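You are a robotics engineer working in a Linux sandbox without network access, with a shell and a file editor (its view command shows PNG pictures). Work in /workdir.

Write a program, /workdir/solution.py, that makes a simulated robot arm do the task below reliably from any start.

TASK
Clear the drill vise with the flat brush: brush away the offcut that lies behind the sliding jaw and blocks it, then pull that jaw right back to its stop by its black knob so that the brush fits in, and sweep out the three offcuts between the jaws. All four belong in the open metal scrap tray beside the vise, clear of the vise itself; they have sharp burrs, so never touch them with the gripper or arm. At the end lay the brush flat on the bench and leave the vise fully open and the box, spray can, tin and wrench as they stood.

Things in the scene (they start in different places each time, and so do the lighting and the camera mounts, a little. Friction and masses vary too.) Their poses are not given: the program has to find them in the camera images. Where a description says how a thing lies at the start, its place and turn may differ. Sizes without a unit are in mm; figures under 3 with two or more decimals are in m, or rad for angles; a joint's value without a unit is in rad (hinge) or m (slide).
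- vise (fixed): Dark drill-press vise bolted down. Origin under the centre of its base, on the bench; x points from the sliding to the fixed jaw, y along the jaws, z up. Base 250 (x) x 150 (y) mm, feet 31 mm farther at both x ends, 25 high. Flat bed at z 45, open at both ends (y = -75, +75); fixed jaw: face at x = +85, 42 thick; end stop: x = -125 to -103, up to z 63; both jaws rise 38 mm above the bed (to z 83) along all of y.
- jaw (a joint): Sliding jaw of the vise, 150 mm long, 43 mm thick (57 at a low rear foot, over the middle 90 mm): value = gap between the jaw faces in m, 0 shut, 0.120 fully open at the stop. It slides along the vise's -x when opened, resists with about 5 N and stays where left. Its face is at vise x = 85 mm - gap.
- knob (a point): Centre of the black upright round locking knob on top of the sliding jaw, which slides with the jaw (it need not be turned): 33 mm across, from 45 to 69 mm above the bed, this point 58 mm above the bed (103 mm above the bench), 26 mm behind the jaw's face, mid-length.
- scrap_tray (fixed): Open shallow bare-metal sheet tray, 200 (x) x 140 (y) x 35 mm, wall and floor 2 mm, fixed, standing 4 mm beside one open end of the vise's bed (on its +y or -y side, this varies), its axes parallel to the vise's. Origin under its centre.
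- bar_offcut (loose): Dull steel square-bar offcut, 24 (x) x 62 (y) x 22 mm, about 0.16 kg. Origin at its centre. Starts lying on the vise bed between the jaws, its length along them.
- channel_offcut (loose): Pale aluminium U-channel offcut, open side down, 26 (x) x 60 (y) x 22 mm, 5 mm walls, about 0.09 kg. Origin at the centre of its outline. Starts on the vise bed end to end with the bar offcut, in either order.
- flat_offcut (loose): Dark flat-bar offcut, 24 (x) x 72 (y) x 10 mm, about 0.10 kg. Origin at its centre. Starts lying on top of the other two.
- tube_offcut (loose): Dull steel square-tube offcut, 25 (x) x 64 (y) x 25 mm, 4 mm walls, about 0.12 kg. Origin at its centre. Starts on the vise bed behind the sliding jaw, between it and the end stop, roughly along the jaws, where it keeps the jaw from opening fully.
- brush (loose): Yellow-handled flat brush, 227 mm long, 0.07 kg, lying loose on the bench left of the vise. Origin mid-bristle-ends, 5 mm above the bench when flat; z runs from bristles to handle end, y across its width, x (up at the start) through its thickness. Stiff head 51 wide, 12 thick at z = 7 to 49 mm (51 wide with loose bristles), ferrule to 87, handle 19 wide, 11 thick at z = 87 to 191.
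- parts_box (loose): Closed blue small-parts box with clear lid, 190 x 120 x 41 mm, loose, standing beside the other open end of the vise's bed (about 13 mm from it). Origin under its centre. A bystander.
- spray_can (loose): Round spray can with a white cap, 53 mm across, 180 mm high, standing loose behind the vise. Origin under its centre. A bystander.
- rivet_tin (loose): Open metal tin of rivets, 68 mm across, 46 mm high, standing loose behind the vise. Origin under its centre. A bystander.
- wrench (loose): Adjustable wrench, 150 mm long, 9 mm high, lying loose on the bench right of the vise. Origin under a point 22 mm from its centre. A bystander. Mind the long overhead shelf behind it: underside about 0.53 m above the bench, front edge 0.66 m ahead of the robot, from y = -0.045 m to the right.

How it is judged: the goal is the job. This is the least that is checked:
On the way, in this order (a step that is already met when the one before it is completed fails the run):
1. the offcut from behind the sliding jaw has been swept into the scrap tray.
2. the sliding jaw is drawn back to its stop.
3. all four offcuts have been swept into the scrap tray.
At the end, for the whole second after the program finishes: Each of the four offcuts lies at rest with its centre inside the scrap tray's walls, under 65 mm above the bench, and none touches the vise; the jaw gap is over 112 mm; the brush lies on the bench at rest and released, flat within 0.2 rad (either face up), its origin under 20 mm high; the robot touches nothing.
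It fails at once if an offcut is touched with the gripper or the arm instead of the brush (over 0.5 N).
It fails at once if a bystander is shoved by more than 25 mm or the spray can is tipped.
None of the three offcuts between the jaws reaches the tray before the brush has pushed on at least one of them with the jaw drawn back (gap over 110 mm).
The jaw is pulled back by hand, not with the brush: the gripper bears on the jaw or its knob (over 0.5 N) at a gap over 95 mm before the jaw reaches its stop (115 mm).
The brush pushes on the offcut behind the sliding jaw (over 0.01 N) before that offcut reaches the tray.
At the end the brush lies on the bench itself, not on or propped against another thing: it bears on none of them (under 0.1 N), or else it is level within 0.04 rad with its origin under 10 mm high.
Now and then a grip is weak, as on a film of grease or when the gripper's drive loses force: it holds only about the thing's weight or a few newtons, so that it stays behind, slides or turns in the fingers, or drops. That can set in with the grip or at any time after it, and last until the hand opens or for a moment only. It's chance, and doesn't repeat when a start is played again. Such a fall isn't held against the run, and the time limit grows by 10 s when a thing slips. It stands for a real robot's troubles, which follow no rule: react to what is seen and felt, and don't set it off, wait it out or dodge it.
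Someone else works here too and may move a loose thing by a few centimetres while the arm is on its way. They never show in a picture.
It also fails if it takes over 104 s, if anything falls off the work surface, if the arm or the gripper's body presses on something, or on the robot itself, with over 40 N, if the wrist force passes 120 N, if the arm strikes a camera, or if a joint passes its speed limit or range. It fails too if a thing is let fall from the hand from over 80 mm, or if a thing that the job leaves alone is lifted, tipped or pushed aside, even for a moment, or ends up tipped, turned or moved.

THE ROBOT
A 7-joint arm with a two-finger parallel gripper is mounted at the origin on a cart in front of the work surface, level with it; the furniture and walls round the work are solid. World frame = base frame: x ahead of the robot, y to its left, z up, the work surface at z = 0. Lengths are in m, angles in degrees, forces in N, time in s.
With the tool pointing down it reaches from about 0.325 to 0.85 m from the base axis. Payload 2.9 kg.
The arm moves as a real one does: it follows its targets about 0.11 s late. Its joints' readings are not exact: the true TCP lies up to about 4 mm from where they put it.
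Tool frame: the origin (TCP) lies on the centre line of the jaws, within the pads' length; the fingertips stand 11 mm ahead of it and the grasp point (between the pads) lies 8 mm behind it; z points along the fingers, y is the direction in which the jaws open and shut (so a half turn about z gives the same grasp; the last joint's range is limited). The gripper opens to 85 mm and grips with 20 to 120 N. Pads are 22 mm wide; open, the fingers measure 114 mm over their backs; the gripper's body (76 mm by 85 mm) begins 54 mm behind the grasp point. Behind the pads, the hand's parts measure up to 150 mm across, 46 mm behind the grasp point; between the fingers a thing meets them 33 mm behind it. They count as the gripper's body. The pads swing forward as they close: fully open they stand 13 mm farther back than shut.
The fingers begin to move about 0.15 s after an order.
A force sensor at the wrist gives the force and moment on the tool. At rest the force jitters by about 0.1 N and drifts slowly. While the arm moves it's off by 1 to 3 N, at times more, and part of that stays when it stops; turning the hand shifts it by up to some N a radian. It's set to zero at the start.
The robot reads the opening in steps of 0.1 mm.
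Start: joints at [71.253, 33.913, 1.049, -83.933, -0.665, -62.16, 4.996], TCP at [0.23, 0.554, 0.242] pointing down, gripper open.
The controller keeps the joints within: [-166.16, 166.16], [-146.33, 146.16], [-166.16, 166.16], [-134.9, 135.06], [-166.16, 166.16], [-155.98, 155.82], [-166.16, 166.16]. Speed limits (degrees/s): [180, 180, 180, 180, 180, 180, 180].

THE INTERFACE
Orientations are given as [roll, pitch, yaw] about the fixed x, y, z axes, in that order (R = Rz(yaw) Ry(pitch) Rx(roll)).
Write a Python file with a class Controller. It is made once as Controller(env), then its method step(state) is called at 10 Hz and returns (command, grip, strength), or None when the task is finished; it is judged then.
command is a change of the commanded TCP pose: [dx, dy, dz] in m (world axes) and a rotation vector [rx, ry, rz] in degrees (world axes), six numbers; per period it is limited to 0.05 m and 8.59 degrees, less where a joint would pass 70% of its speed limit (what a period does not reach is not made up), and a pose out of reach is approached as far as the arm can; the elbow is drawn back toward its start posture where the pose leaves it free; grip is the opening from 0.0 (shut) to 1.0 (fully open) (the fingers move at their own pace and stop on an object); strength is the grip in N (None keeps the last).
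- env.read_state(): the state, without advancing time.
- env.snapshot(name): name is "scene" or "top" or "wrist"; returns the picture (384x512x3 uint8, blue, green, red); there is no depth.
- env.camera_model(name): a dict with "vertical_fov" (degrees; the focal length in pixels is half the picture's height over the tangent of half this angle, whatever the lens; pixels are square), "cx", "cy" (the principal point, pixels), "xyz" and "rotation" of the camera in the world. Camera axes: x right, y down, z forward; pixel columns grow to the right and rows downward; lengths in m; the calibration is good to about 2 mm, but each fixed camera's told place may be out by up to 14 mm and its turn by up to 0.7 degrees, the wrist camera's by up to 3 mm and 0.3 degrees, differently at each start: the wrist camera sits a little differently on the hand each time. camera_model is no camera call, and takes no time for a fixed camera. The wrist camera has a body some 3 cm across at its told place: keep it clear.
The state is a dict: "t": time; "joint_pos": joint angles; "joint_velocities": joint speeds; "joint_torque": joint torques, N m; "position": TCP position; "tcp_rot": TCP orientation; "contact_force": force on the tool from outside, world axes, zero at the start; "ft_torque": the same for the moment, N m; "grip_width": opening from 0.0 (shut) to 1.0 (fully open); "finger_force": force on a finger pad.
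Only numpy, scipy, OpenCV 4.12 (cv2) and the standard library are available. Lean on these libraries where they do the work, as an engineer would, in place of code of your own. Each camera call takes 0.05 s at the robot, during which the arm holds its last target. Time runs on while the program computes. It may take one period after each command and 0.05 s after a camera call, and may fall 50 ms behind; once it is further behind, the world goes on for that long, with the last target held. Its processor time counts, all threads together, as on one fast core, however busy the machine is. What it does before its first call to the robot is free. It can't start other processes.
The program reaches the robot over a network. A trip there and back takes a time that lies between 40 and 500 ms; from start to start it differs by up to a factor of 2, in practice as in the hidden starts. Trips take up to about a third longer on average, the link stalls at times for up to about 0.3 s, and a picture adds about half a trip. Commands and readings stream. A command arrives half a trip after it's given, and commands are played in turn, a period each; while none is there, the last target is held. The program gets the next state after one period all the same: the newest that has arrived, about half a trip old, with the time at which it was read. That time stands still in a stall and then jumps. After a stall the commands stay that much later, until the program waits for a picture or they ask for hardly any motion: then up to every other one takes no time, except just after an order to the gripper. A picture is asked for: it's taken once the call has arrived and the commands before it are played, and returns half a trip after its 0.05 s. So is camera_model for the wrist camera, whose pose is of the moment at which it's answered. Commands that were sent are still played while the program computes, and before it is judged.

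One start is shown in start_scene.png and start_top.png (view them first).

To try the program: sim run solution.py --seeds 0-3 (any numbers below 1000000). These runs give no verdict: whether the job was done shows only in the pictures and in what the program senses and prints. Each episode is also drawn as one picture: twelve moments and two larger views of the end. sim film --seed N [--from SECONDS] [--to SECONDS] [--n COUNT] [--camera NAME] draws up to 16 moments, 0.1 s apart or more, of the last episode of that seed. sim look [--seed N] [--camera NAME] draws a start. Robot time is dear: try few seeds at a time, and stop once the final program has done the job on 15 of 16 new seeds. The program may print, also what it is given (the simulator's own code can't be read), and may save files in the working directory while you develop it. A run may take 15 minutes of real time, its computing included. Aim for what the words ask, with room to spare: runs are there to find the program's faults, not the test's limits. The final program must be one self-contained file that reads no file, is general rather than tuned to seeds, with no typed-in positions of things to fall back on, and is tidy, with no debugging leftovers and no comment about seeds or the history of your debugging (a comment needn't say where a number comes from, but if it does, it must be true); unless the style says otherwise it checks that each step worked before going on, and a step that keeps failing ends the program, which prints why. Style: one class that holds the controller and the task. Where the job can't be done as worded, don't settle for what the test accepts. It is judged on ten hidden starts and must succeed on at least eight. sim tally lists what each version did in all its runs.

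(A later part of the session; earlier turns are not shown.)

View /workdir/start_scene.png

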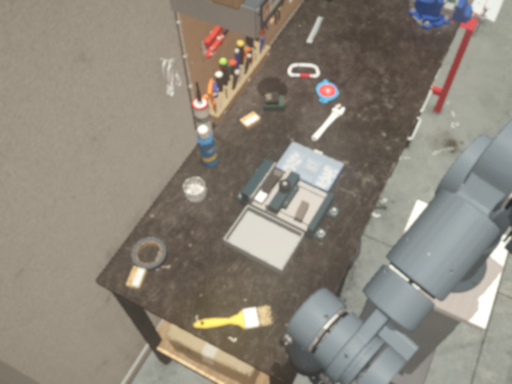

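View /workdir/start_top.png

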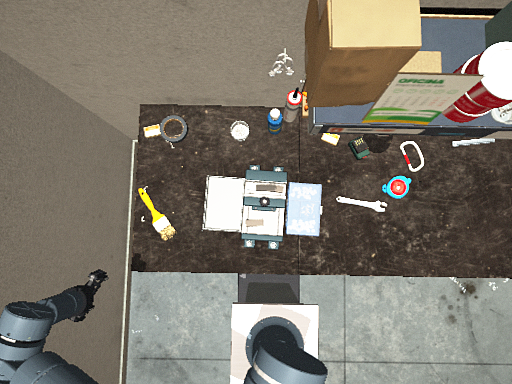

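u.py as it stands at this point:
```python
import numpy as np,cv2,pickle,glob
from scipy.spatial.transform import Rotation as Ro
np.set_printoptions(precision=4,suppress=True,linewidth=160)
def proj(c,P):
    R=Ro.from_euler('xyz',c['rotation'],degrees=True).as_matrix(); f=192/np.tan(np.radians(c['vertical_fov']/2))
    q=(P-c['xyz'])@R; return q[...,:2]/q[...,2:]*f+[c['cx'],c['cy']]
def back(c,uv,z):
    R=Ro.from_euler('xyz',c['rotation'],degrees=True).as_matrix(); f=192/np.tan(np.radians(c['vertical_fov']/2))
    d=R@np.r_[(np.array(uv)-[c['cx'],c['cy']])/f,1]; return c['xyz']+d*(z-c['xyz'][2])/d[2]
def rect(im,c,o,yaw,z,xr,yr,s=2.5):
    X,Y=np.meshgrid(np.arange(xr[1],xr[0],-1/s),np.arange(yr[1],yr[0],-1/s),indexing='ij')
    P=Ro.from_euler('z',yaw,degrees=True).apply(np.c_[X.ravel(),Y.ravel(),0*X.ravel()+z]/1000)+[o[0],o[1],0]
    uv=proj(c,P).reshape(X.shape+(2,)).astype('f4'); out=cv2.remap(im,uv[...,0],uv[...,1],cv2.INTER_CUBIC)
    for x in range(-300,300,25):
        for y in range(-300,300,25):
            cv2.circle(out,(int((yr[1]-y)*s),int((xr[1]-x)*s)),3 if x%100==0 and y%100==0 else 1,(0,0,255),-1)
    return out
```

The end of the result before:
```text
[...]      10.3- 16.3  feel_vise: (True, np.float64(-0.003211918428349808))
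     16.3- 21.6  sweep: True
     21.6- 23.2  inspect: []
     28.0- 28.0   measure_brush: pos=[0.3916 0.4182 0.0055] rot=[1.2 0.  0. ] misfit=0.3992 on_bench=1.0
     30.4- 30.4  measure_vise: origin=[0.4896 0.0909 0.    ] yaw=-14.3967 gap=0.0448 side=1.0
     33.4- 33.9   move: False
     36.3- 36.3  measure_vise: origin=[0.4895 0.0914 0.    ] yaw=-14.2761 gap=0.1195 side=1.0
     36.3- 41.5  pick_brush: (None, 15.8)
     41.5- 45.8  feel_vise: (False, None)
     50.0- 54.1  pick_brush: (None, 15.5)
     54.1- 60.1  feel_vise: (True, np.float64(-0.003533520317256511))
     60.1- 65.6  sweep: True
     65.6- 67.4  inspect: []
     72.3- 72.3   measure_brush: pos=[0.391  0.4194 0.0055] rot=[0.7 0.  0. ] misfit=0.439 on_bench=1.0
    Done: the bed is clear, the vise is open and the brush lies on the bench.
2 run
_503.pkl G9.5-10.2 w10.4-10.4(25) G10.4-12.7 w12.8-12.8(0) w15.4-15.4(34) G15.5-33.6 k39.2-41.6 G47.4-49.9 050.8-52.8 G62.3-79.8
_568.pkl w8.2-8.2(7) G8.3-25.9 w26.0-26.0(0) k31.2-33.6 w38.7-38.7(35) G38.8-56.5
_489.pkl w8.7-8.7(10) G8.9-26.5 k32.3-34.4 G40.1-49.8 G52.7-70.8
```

```bash
cd /workdir; python3 -c "
from u import *
import solution as S
C=S.Controller(None)
for f in sorted(glob.glob('d/run*'))[-6:]:
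    log,vs=pickle.load(open(f,'rb'))
    print(f[-8:],[(round(v['state']['t']),*(C.handle_marks(v['view'])-v['held'].marks).round().astype(int).tolist()) for v in vs if v['held'] is not None])
"; cat solution.py
```

```text
_553.pkl [(10, 0, 0, 0), (14, 1, 0, 0), (22, 1, 0, 3), (41, 0, 0, 0), (48, 1, 0, 0), (49, 76, -24, -9), (62, 0, 0, 0), (70, 0, 0, 0), (71, -29, -66, -9), (77, 0, 0, 0), (81, 0, 0, 0), (89, 2, -2, 4)]
_500.pkl [(11, 0, 0, 0), (15, 2, -9, 4), (23, 0, 0, 0), (27, 0, 0, -1), (36, -16, -156, 78), (47, -3, -3, 0), (55, 0, -1, 0), (59, 0, -1, -1), (67, 1, -1, 0), (86, 0, -1, 0), (90, 0, -1, 0), (98, -1, 1, 3)]
_582.pkl [(10, 0, 0, 0), (15, 1, 0, 1), (24, 1, -1, 3), (43, 1, -1, 0), (47, 0, 0, 0), (65, 0, 1, 0), (74, 0, -1, 0), (74, 2, -10, 3), (80, 0, 0, 0), (85, -1, 0, 0), (94, 0, -1, 3)]
_503.pkl [(11, 0, -7, 6), (17, 0, 0, 0), (21, -1, -1, 0), (30, 0, -1, 3), (49, 0, 0, 0), (50, 37, -90, -35), (64, 0, 0, 0), (68, 0, 0, 0), (76, 1, -3, 10)]
_568.pkl [(10, 0, 0, 0), (14, 0, 0, 0), (22, 0, -1, 2), (40, 0, -1, 0), (44, -1, -1, 0), (53, 1, -3, 4)]
_489.pkl [(10, 0, 0, 0), (15, 0, -1, 0), (23, 1, -1, 3), (42, 0, 0, 0), (46, 0, 0, 0), (54, 1, 0, 0), (58, 0, 0, 0), (67, 5, -5, 6)]
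"""Clear the drill vise with the flat brush.

The top camera finds the vise and the brush roughly, the wrist camera measures
them and checks each step, and the wrist force sensor finds how high the brush
is over the vise. The task is a generator that yields one command per period.

A hand pose is (x, y, z, yaw, tilt): the tool points down, its camera side
faces `yaw`, and a positive `tilt` leans the wrist away from the camera side.
The brush model has x along the handle from the bristle ends and z through its
thickness. Lengths are in m and angles in degrees unless marked otherwise.
"""
from types import SimpleNamespace

import cv2
import numpy as np
from scipy.ndimage import map_coordinates
from scipy.optimize import least_squares
from scipy.spatial.transform import Rotation

cv2.setNumThreads(1)

MM = 0.001
PERIOD = 0.1
UP = np.array([0.0, 0.0, 1.0, 0.0, 0.0])

# Arm and gripper
START_TCP = (0.23, 0.554, 0.242)
WRIST_LENGTH = 0.348            # from the TCP back to the wrist's bending joint
WRIST_RADII = (0.35, 0.79)      # usable distances of that joint from the base axis
TURN_SPEED = 80.0
FULL_OPENING = 0.085
PAD_HALF_WIDTH = 0.011
PAD_AHEAD = 0.009               # fingertips ahead of the TCP at the opening used for the brush

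# Vise, in its own frame
BED_Z, JAW_Z, KNOB_Z = 0.045, 0.083, 0.103
BED_END, FIXED_FACE, STOP_FACE = 0.075, 0.085, -0.103
JAW_THICKNESS, JAW_FOOT, KNOB_BEHIND, FULL_GAP = 0.043, 0.057, 0.026, 0.120
VISE_EXTENT = (0.156, 0.075)    # half sizes of the vise with its feet
SIDES_EXTENT = (0.105, 0.219)   # half sizes of the strip that the tray and the box cover

# Brush, in the model frame
BRUSH_LENGTH, BRUSH_HALF_WIDTH, BRUSH_HALF_THICKNESS = 0.227, 0.0255, 0.0055
NECK = 0.132                            # where the handle is gripped
HEAD_EDGE = (0.007, 0.001, -0.005)      # middle of the stiff head's lower edge
HANDLE_OUTLINE_MM = [(83, 27), (87, 27), (102, 14.3), (128, 7.7), (160, 11.3), (195, 12.6),
                     (224, 6.5), (227, 0), (224, -5.7), (195, -12.6), (160, -11.9),
                     (129, -7.1), (103, -16.8), (90, -26.7), (86, -26.7)]
GRASP_LEAN = 22.0                       # the hand leans this far towards the handle's end
BRUSH_OPENING, BRUSH_GRIP = 0.038, 90.0
SLIP_PIXELS = (14, 6, 20)               # change in the handle's marks that counts as a slip


class Controller:
    """Controller and task."""

    def __init__(self, env):
        self.env = env
        self.state = None
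        self.target = None          # last commanded hand pose
        self.start = None           # hand pose that leaves the top camera a free view
        self.opening = FULL_OPENING
        self.strength = None
        self.mount = None           # wrist camera in the tool frame
        self.vise = None            # origin, yaw, gap and tray side
        self.brush = None           # best guess of where the loose brush lies, or None
        self.home = None            # where the brush was first picked up
        self.laid_down = False      # whether it has just been put back there
        self.held = None            # the brush in the tool frame while it is gripped
        self.handle_field = self.outline_distance_field()
        self.program = self.run()

    def step(self, state):
        self.state = state
        if self.held is not None and not self.dropped():
            self.held.last_place = np.array(state["position"])
        return next(self.program, None)

    # ------------------------------------------------------------------ task

    def run(self):
        self.start = self.target = np.r_[START_TCP, self.hand_pose()[3:]]
        try:
            yield from self.survey()
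            yield from self.clear_lane(rear=True)
            yield from self.open_jaw()
            yield from self.clear_lane(rear=False)
            print("Done: the bed is clear, the vise is open and the brush lies on the bench.")
        except RuntimeError as reason:
            print(f"Stopped: {reason}.")

    def survey(self):
        """Find the brush roughly and the vise exactly."""
        top = self.photograph("top")
        self.brush = self.find_brush(top)
        self.vise = self.find_vise(top, self.point_seen(top), np.arange(-32, 33, 4), reach=0.18)
        side = self.tray_side(top)
        yield from self.move(self.vise_viewpoint())
        view = yield from self.look()
        self.vise = self.find_vise(view, self.vise.origin, self.vise.yaw + np.arange(-4.5, 5, 1.5), reach=0.045)
        self.vise.side = side
        self.vise = self.measure_vise(view)

    def clear_lane(self, rear):
        """Sweep the bed behind the sliding jaw, or between the jaws, and put the brush down."""
        low, high = self.lane_limits(rear)
        left = [(low + high) / 2 if rear else high]
        strokes = 0
        for _ in range(8):
            if self.held is None:
                yield from self.pick_brush()
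            if self.held.height_error is not None or (yield from self.feel_vise()):
                swept = yield from self.sweep(max(left), low, high, clearance=0.002 if strokes else 0.003)
                if swept or self.grip_holds():
                    left = yield from self.inspect(rear)
                    strokes += 1
                if swept and left and self.dropped():
                    # What was seen on the bed may only be the fallen brush.
                    yield from self.park_brush()
                    left = yield from self.inspect(rear)
                    if not left:
                        return
            if not left or strokes == 4:
                break
            if self.held is not None and not self.grip_holds():
                yield from self.lay_brush()
        yield from self.park_brush()
        if left:
            raise RuntimeError("an offcut stays " + ("behind the sliding jaw" if rear else "between the jaws"))

    def lane_limits(self, rear):
        """Range of vise x that is free for the brush."""
        face = FIXED_FACE - self.vise.gap
        return (STOP_FACE, face - JAW_FOOT) if rear else (face, FIXED_FACE)

    def open_jaw(self):
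        """Pull the sliding jaw to its stop by the knob."""
        pulls = 0
        while True:
            self.opening = FULL_OPENING
            yield from self.move(self.raised(0.17), self.vise_viewpoint())
            self.vise = self.measure_vise((yield from self.look()))
            if self.vise.gap > FULL_GAP - 0.003:
                return
            if pulls == 4:
                raise RuntimeError(f"the jaw stays at a gap of {self.vise.gap / MM:.0f} mm")
            yield from self.pull_knob()
            pulls += 1

    def pull_knob(self):
        def knob_pose(gap):
            knob = self.on_vise(FIXED_FACE - gap - KNOB_BEHIND, 0, KNOB_Z)
            return np.r_[knob, self.vise.yaw, self.lean_from_shelf()]

        self.opening = 0.06
        yield from self.move(knob_pose(self.vise.gap) + 0.035 * UP)
        if not (yield from self.move(knob_pose(self.vise.gap), speed=0.1, limit=15)):
            return
        yield from self.grip(0.0, 30)
        ease = 0.002 * UP       # the arm would otherwise bear down on the knob as it draws in
        if (yield from self.move(knob_pose(max(self.vise.gap, FULL_GAP - 0.004)) + ease, speed=0.08, limit=45)):
            yield from self.move(knob_pose(FULL_GAP + 0.006) + ease, speed=0.015, limit=15)
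        yield from self.wait(2)
        yield from self.grip(0.06)

    # -------------------------------------------------------- brush handling

    def pick_brush(self):
        """Get the brush into the hand in a grasp fit for sweeping."""
        for _ in range(8):
            brush = self.home if self.laid_down else (yield from self.locate_brush())
            if (yield from self.grasp_brush(brush)) and brush.on_bench and self.held.lean > GRASP_LEAN - 1:
                return
            yield from self.lay_brush()
        raise RuntimeError("the brush cannot be picked up")

    def park_brush(self):
        """Leave the brush lying flat on the bench."""
        for _ in range(4):
            yield from self.lay_brush()
            if self.laid_down:
                yield from self.move(self.target + 0.09 * UP)
                brush = self.measure_brush([(yield from self.look())])
                if brush is not None and brush.on_bench:
                    return
            brush = yield from self.locate_brush()
            if brush.on_bench:
                return
            yield from self.grasp_brush(brush)
        raise RuntimeError("the brush does not come to lie flat on the bench")

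    def locate_brush(self):
        """Measure the pose of the loose brush, wherever it lies."""
        if self.target[2] < 0.09:
            yield from self.move(self.target + 0.06 * UP)
        self.opening, self.laid_down = FULL_OPENING, False
        for _ in range(4):
            if self.brush is None:
                yield from self.move(self.raised(0.24), self.start)
                self.brush = self.find_brush(self.photograph("top"))
                if self.brush is None:
                    raise RuntimeError("the brush is not in the top picture")
            viewpoint = self.brush_viewpoint(self.brush)
            yield from self.travel(viewpoint)
            views = [(yield from self.look())]
            self.brush = self.measure_brush(views)
            if self.brush is not None and not self.brush.on_bench:
                sideways = 0.07 if self.brush.pos[1] > viewpoint[1] or viewpoint[1] < 0.15 else -0.07
                yield from self.move(viewpoint + (0, sideways, 0, 0, 0))
                views.append((yield from self.look()))
                self.brush = self.measure_brush(views)
            if self.brush is not None and self.brush.misfit < 1.8:
                return self.brush
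        raise RuntimeError("the brush cannot be measured")

    def grasp_brush(self, brush):
        """Grip the brush at its neck and lift it a little. True if it came along unchanged."""
        x, y, _ = self.to_vise(self.neck(brush))
        if x > FIXED_FACE + 0.025 and abs(y) < SIDES_EXTENT[1]:
            raise RuntimeError("the brush lies among the things behind the vise, out of safe reach")
        self.opening, self.laid_down = BRUSH_OPENING, False
        lack, away = self.lack_of_room(brush)
        sidestep = np.r_[away * np.clip(lack - 0.008, 0.0, 0.0065), 0, 0]
        hover = self.grasp_pose(brush) + sidestep + 0.016 * UP
        if brush.on_bench and lack == 0:
            yield from self.travel(hover)
        else:
            yield from self.travel(hover + 0.035 * UP)
            yield from self.wait(3)
            if not (yield from self.lower(hover)):
                return False
        brush = self.confirm_brush((yield from self.look()), brush)
        if brush is None:
            return False
        if self.home is None:
            self.home = SimpleNamespace(pos=brush.pos + 1.5 * lack * away, rot=brush.rot, on_bench=True)
        grasp = self.grasp_pose(brush, -hover[4])
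        yield from self.lower(grasp + sidestep + (0.002 if brush.on_bench else 0.005) * UP)
        yield from self.grip(0.0, BRUSH_GRIP)
        marks = self.handle_marks((yield from self.look(at_rest=False)))
        hand = self.hand_pose()
        to_tool = self.hand_rotation(hand).inv()
        self.held = SimpleNamespace(
            pos=to_tool.apply(brush.pos + sidestep[:3] - hand[:3]), rot=to_tool * brush.rot,
            lean=-grasp[4] - brush.rot.as_euler("ZYX", degrees=True)[1],
            release_height=hand[2] - grasp[2] + (0.001 if brush.on_bench else 0.008),
            marks=marks, height_error=None, slipped=False, last_place=hand[:3])
        lifted = yield from self.move(self.target + 0.05 * UP, watch=True)
        yield from self.wait(1)
        yield from self.look(at_rest=False)
        return lifted and self.grip_holds()

    def lay_brush(self):
        """Put the brush, if held, back where it first lay. The bench levels one that has turned."""
        if self.held is None:
            return
        place = self.grasp_pose(self.home, np.clip(self.held.lean, -GRASP_LEAN, GRASP_LEAN))
        place[2] += self.held.release_height
        hover = 0.02 if self.grip_holds() else 0.05
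        if np.linalg.norm(place[:2] - self.target[:2]) < 0.02:
            hover = np.clip(self.target[2] - place[2], 0.0, hover)
        if not self.dropped():
            yield from self.travel(place + hover * UP)
        if self.dropped():
            rot = self.turn(self.target[3])
            self.brush = SimpleNamespace(pos=self.held.last_place - rot.apply((NECK, 0, 0)), rot=rot)
            self.held = None
            return
        yield from self.move(place, speed=0.05, limit=25)
        yield from self.wait(1)
        self.brush, self.held, self.laid_down = self.home, None, True
        yield from self.grip(BRUSH_OPENING)

    def dropped(self):
        return self.held is not None and self.state["grip_width"] * FULL_OPENING < 0.008

    def grip_holds(self):
        """False if the brush has been dropped or seen to shift, or while the fingers' force is weak."""
        return not (self.held.slipped or self.dropped() or self.state["finger_force"] < 0.4 * BRUSH_GRIP)

    @staticmethod
    def neck(brush):
        return brush.pos + brush.rot.apply((NECK, 0, 0))

    @staticmethod
    def hand_yaw(brush):
        """The handle's heading, taken within the range that the last joint allows."""
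        return (brush.rot.as_euler("ZYX", degrees=True)[0] + 150) % 360 - 150

    def lack_of_room(self, brush):
        """How much room a finger lacks between a brush on the bench and the vise, tray or box.

        Also returns the level direction, across the handle, that leads away from them.
        """
        wanted = 0.045
        for distance in np.arange(0.01, wanted, 0.002) if brush.on_bench else ():
            for side in (1, -1):
                beside = self.neck(brush) + brush.rot.apply([(along, side * distance, 0) for along in (-0.015, 0.025)])
< truncated lines 305-582 >
...w.focal + view.centre

    @staticmethod
    def rays(view, pixels):
        return view.rot.apply(np.c_[(pixels - view.centre) / view.focal, np.ones(len(pixels))])

    @staticmethod
    def point_seen(view):
        """Where the camera's axis meets the bench."""
        axis = view.rot.apply((0, 0, 1))
        return view.pos - axis * view.pos[2] / axis[2]

    def plan_view(self, view, image, origin, yaw, xs, ys):
        """Resample an image on a level grid at `origin`: rows run along xs and columns along ys."""
        x, y = np.meshgrid(xs, ys, indexing="ij")
        points = np.dstack([x, y, np.zeros_like(x)]) @ self.turn(yaw).as_matrix().T + origin
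        return cv2.remap(image, self.project(view, points).astype(np.float32), None, cv2.INTER_LINEAR)

    # -------------------------------------------------------- seeing the vise

    @staticmethod
    def paint(image):
        """How much each pixel looks like the vise's blue-green paint, from 0 to 1."""
        blue, green, red = cv2.split(cv2.GaussianBlur(image.astype(np.float32), (0, 0), 0.7))
        tint = (green - red) / (green + red + 10)
        tint = np.clip((tint - np.median(tint) - 0.02) / 0.1, 0, 1)
        return tint * (blue < 1.35 * green) * (red < 165)

    def find_vise(self, view, centre, yaws, reach):
        """Rough vise pose: match its painted jaws and end stop amid the bright bed, tray and box."""
        step, halves = 0.004, (40, 58)
        x, y = np.meshgrid(*(np.arange(-half, half + 1) * step for half in halves), indexing="ij")
        painted = (abs(y) < BED_END) & ((abs(x - 0.108) < 0.019) | (abs(x + 0.114) < 0.011) | (abs(x - 0.012) < 0.016))
        bright = (abs(x) < 0.098) & (abs(y) < 0.208) & ~painted
        template = np.dstack([painted, 0.5 * bright]).astype(np.float32)
        grey = cv2.cvtColor(view.image, cv2.COLOR_BGR2GRAY).astype(np.float32)
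        features = np.dstack([self.paint(view.image), np.minimum(grey / 250, 0.7)])
        margin = int(reach / step)
        xs, ys = (np.arange(-half - margin, half + margin + 1) * step for half in halves)
        matches = []
        for yaw in yaws:
            plan = self.plan_view(view, features, np.r_[centre[:2], JAW_Z - 0.005], yaw, xs, ys)
            _, score, _, (col, row) = cv2.minMaxLoc(cv2.matchTemplate(plan, template, cv2.TM_CCOEFF_NORMED))
            matches.append((score, float(yaw), (row - margin) * step, (col - margin) * step))
        score, yaw, *shift = max(matches)
        if score < 0.35:
            raise RuntimeError("the vise is not in the picture")
        return SimpleNamespace(origin=np.r_[centre[:2], 0] + self.turn(yaw).apply((*shift, 0)), yaw=yaw)

    def tray_side(self, view):
        """+1 if the tray is at the vise's +y end, else -1: the other end has the blue box."""
        def blueness(side):
            grid = np.linspace(-0.04, 0.04, 12)
            patch = self.plan_view(view, view.image, self.on_vise(0, side * 0.15, 0.04), self.vise.yaw, grid, grid)
            return patch[..., 0].mean() - patch[..., 2].mean()
        return min((1, -1), key=blueness)

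    @staticmethod
    def vise_edges(side):
        """Points on the vise's visible edges.

        Columns: place (3), direction in which the picture's value rises (3),
        1 if it slides with the jaw, 1 if that value is paint and not brightness.
        """
        lines_mm = [((90, -68, 83), (90, 68, 83), (-1, 0), 0, 0),                       # fixed jaw's plate
                    ((126.5, -30, 82), (126.5, 30, 82), (-1, 0), 0, 1),                 # fixed jaw's back
                    ((-103, -68, 45), (-103, 68, 45), (1, 0), 0, 0),                    # foot of the end stop
                    ((-100, -side * 75, 45), (80, -side * 75, 45), (0, side), 0, 0),    # bed's end at the box
                    ((-100, side * 100, 35), (-100, side * 210, 35), (1, 0), 0, 0),     # tray's rim
                    ((100, side * 100, 35), (100, side * 210, 35), (-1, 0), 0, 0),
                    ((-90, side * 219, 35), (90, side * 219, 35), (0, -side), 0, 0)]
        for end in (1, -1):
            lines_mm += [((95, end * 74.5, 82), (122, end * 74.5, 82), (0, -end), 0, 1),    # jaws' ends
                         ((47, end * 74.5, 82), (72, end * 74.5, 82), (0, -end), 1, 1),
                         ((75, end * 28, 83), (75, end * 68, 83), (1, 0), 1, 0)]            # sliding jaw's plate
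        return np.array([(*point * MM, *rise, 0, slides, painted) for a, b, rise, slides, painted in lines_mm
                         for point in np.linspace(a, b, 14)])

    def fit_vise(self, view, gap):
        """Fit (x, y, z, yaw in rad, gap) to the edges in a wrist picture; also the share of edges matched."""
        paint = self.paint(view.image)
        grey = np.log(cv2.cvtColor(view.image, cv2.COLOR_BGR2GRAY).astype(np.float32) + 10)
        edges = self.vise_edges(self.vise.side)
        fit = np.r_[self.vise.origin, np.radians(self.vise.yaw), gap]

        def pixels(p, nudge=0.0):
            local = edges[:, :3] + nudge * edges[:, 3:6] - np.outer(edges[:, 6], (p[4], 0, 0))
            return self.project(view, self.turn(np.degrees(p[3])).apply(local) + p[:3])

        for reach in (8, 5, 3):
            points = pixels(fit)
            normals = pixels(fit, MM) - points
            normals /= np.linalg.norm(normals, axis=1, keepdims=True)
            offsets = np.arange(-reach - 1, reach + 1.1, 0.25)
            samples = (points[:, None] + offsets[:, None] * normals[:, None]).T[::-1]
            profiles = np.where(edges[:, 7], map_coordinates(paint, samples, order=1, mode="nearest"),
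                                map_coordinates(grey, samples, order=1, mode="nearest"))
            rise = profiles[8:] - profiles[:-8]
            found = points + offsets[4:-4][rise.argmax(axis=0), None] * normals
            seen = rise.max(axis=0) > 0.25

            def misfit(p):
                return np.r_[((pixels(p) - found) * normals).sum(axis=1)[seen], p[2] / 0.002, (p[4] - gap) / 0.01]

            result = least_squares(misfit, fit, loss="cauchy", f_scale=reach / 4, x_scale=MM, max_nfev=12)
            fit = result.x
        return fit, np.count_nonzero(abs(result.fun) < 1.5) / len(edges)

    def measure_vise(self, view):
        """The vise's pose and gap from a wrist picture with nothing in the way."""
        gaps = np.arange(0.02, FULL_GAP + JAW_THICKNESS + 0.004, MM)
        band = self.plan_view(view, self.paint(view.image), self.on_vise(0, 0, JAW_Z), self.vise.yaw,
                              FIXED_FACE - gaps, np.r_[-68:-50:2, 52:70:2] * MM).mean(axis=1)
        jaw_profile = np.r_[[-1.0] * 10, [1.0] * 33]        # bare plate, then paint, in steps of 1 mm
        fit, matched = self.fit_vise(view, gaps[np.correlate(band, jaw_profile, "valid").argmax()])
        if matched < 0.4:
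            raise RuntimeError("the vise's edges do not fit the wrist picture")
        return SimpleNamespace(origin=np.r_[fit[:2], 0], yaw=np.degrees(fit[3]), gap=fit[4], side=self.vise.side)

    def leftovers(self, view, rear):
        """Vise x of each patch of offcut that lies on the lane or reaches back to the bed's end."""
        fit, matched = self.fit_vise(view, self.vise.gap)
        if matched < 0.25:
            fit = np.r_[self.vise.origin, np.radians(self.vise.yaw)]
        xs, ys = np.arange(-130, 131) * MM, np.arange(-100, 121) * MM
        plan = self.plan_view(view, view.image, fit[:3] + (0, 0, BED_Z), np.degrees(fit[3]), xs, self.vise.side * ys)
        blue, green, red = cv2.split(cv2.GaussianBlur(plan.astype(np.float32), (0, 0), 1.2) + 5)
        warmth = np.log(red / blue)
        low, high = self.lane_limits(rear)
        lane = ((xs > low + 0.003) & (xs < high - 0.002))[:, None] & (ys > -BED_END + 0.003)
        if not self.dropped():
            lane &= cv2.dilate((warmth > 0.5).astype(np.uint8), np.ones((15, 15), np.uint8)) == 0
        bed = lane & (ys < BED_END - 0.003)

        def patches(mask):
            mask = cv2.morphologyEx((mask & lane).astype(np.uint8), cv2.MORPH_OPEN, np.ones((9, 9), np.uint8))
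            return [c[:, 0] for c in cv2.findContours(mask, cv2.RETR_EXTERNAL, cv2.CHAIN_APPROX_NONE)[0]]

        # Steel is warmer in colour than the bed, in light and in shadow alike.
        warmer = cv2.morphologyEx(np.maximum(warmth, np.median(warmth[bed]) - 0.01), cv2.MORPH_TOPHAT,
                                  np.ones((45, 81), np.uint8))
        found = [patch for patch in patches(warmer > (0.055 if rear else 0.035))
                 if ys[patch[:, 0].min()] < BED_END + 0.0015]
        if not rear:
            # Aluminium is brighter or bluer than the bed, and of about an offcut's size.
            bright = green / np.percentile(green[bed], 80)
            bluer = warmth < np.median(warmth[bed]) - 0.025
            found += [patch for patch in patches(((bright > 1.08) | (bluer & (bright > 0.9))) & bed)
                      if 300 < cv2.contourArea(patch) < 2800]
        return [xs[0] + patch[:, 1].mean() * MM for patch in found]

    # ------------------------------------------------------- seeing the brush

    @staticmethod
    def outline_distance_field():
        """Signed distance to the handle's outline in mm, on a 1 mm grid from (40, -70) mm."""
        outline = np.float32(HANDLE_OUTLINE_MM)
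        return np.array([[-cv2.pointPolygonTest(outline, (x, y), True) for y in range(-70, 71)]
                         for x in range(40, 281)])

    @staticmethod
    def yellow_outlines(image):
        """Outlines of the yellow patches in a picture, largest first."""
        blue, green, red = cv2.split(image.astype(np.int16))
        mask = (green - blue > 65) & (blue < 0.55 * green) & (green > 0.7 * red) & (red > 0.9 * green)
        contours, _ = cv2.findContours(mask.astype(np.uint8), cv2.RETR_EXTERNAL, cv2.CHAIN_APPROX_NONE)
        return sorted((c[:, 0] for c in contours if cv2.contourArea(c) > 60), key=cv2.contourArea, reverse=True)

    def handle_mask(self, view):
        mask = np.zeros(view.image.shape[:2], np.uint8)
        return cv2.fillPoly(mask, self.yellow_outlines(view.image)[:1], 1)

    def handle_marks(self, view):
        """Pixel rows of the held handle's end and of its ferrule, and the column of its end."""
        rows, cols = np.nonzero(self.handle_mask(view))
        if rows.size == 0:
            return np.full(3, -1000.0)
        return np.array([rows[0], rows[-1], cols[rows < rows[0] + 30].mean()])

    def find_brush(self, view, height=BRUSH_HALF_THICKNESS):
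        """Rough pose, and outline in the picture, of a brush lying level at this height; or None."""
        for outline in self.yellow_outlines(view.image):
            rays = self.rays(view, outline)
            points = view.pos + rays * (height - view.pos[2]) / rays[:, 2:]
            middle = points.mean(axis=0)
            axes = np.linalg.svd(points - middle, full_matrices=False)[2]
            along, across = axes[:2] @ (points - middle).T
            if not (0.09 < np.ptp(along) < 0.23 and 0.025 < np.ptp(across) < 0.09):
                continue
            widths = np.ptp(across[along < along.min() + 0.03]), np.ptp(across[along > along.max() - 0.03])
            if max(widths) < 1.25 * min(widths):
                continue
            axis = axes[0] if widths[0] > widths[1] else -axes[0]
            centre = middle + axes[0] * (along.min() + along.max()) / 2
            return SimpleNamespace(pos=centre - 0.156 * axis, outline=outline,
                                   rot=self.turn(np.degrees(np.arctan2(axis[1], axis[0]))))
        return None

    def fit_brush(self, sightings, guess, freedoms):
        """Fit the handle to (view, outline) pairs.

        The first `freedoms` of the neck's x, y, heading, z, pitch and roll are
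        fitted; the others are those of a brush flat on the bench.
        """
        def pose(p):
            x, y, yaw, z, pitch, roll = np.r_[p, flat[freedoms:]]
            rot = Rotation.from_euler("ZYX", (yaw, pitch, roll), degrees=True)
            return np.array([x, y, z]) * MM - rot.apply((NECK, 0, 0)), rot

        def distances_mm(p):
            pos, rot = pose(p)
            parts = []
            for eye, rays in bundles:
                eye, rays = rot.inv().apply(eye - pos), rot.inv().apply(rays)
                points = (eye - rays * eye[2] / rays[:, 2:])[:, :2] / MM
                parts.append(map_coordinates(self.handle_field, (points - (40, -70)).T, order=1, mode="nearest"))
            return np.concatenate(parts)

        bundles = [(view.pos, self.rays(view, outline[::3])) for view, outline in sightings]
        flat = (0, 0, 0, BRUSH_HALF_THICKNESS / MM, 0, 0)
        x, y, z = self.neck(guess) / MM
        start = (x, y, self.hand_yaw(guess), z, 0.0, 0.0)
        result = least_squares(distances_mm, start[:freedoms], loss="soft_l1", max_nfev=25)
        pos, rot = pose(result.x)
        return SimpleNamespace(pos=pos, rot=rot, misfit=np.abs(result.fun).mean(), on_bench=freedoms == 3)

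    def measure_brush(self, views):
        """The brush's pose, or None if unseen. One picture serves if it is on the bench; otherwise two."""
        rough = [self.find_brush(view) for view in views]
        if any(brush is None for brush in rough):
            return None
        sightings = [(view, brush.outline) for view, brush in zip(views, rough)]
        if len(views) == 1:
            brush = self.fit_brush(sightings, rough[0], 4)
        else:
            guesses = [rough[0], self.find_brush(views[0], 0.08) or rough[0]]
            brush = min((self.fit_brush(sightings, guess, 6) for guess in guesses), key=lambda fit: fit.misfit)
        axis = brush.pos + brush.rot.apply(np.outer(np.linspace(0.02, BRUSH_LENGTH, 6), (1, 0, 0)))
        may_be_propped = len(views) == 1 and (brush.misfit > 1.3 or any(
            self.over(point, extent) for point in axis for extent in (VISE_EXTENT, SIDES_EXTENT)))
        if may_be_propped or axis[:, 2].max() > 0.018:
            return brush
        return self.fit_brush(sightings[:1], rough[0], 3)

    def confirm_brush(self, view, brush):
        """The brush's pose as seen from just above the grasp; None if it is not where expected."""
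        outlines = self.yellow_outlines(view.image)
        if not outlines:
            return None
        if not brush.on_bench:
            handle = brush.pos + brush.rot.apply(np.outer(np.linspace(NECK + 0.005, 0.19, 8), (1, 0, 0)))
            cols, rows = self.project(view, handle).T
            return brush if map_coordinates(self.handle_mask(view), (rows, cols), order=0).all() else None
        seen = self.fit_brush([(view, outlines[0])], brush, 3)
        shift = brush.rot.inv().apply(self.neck(seen) - self.neck(brush))
        turned = np.degrees((brush.rot.inv() * seen.rot).magnitude())
        return seen if seen.misfit < 2.0 and abs(shift[0]) < 0.015 and abs(shift[1]) < 0.008 and turned < 8 else None
```

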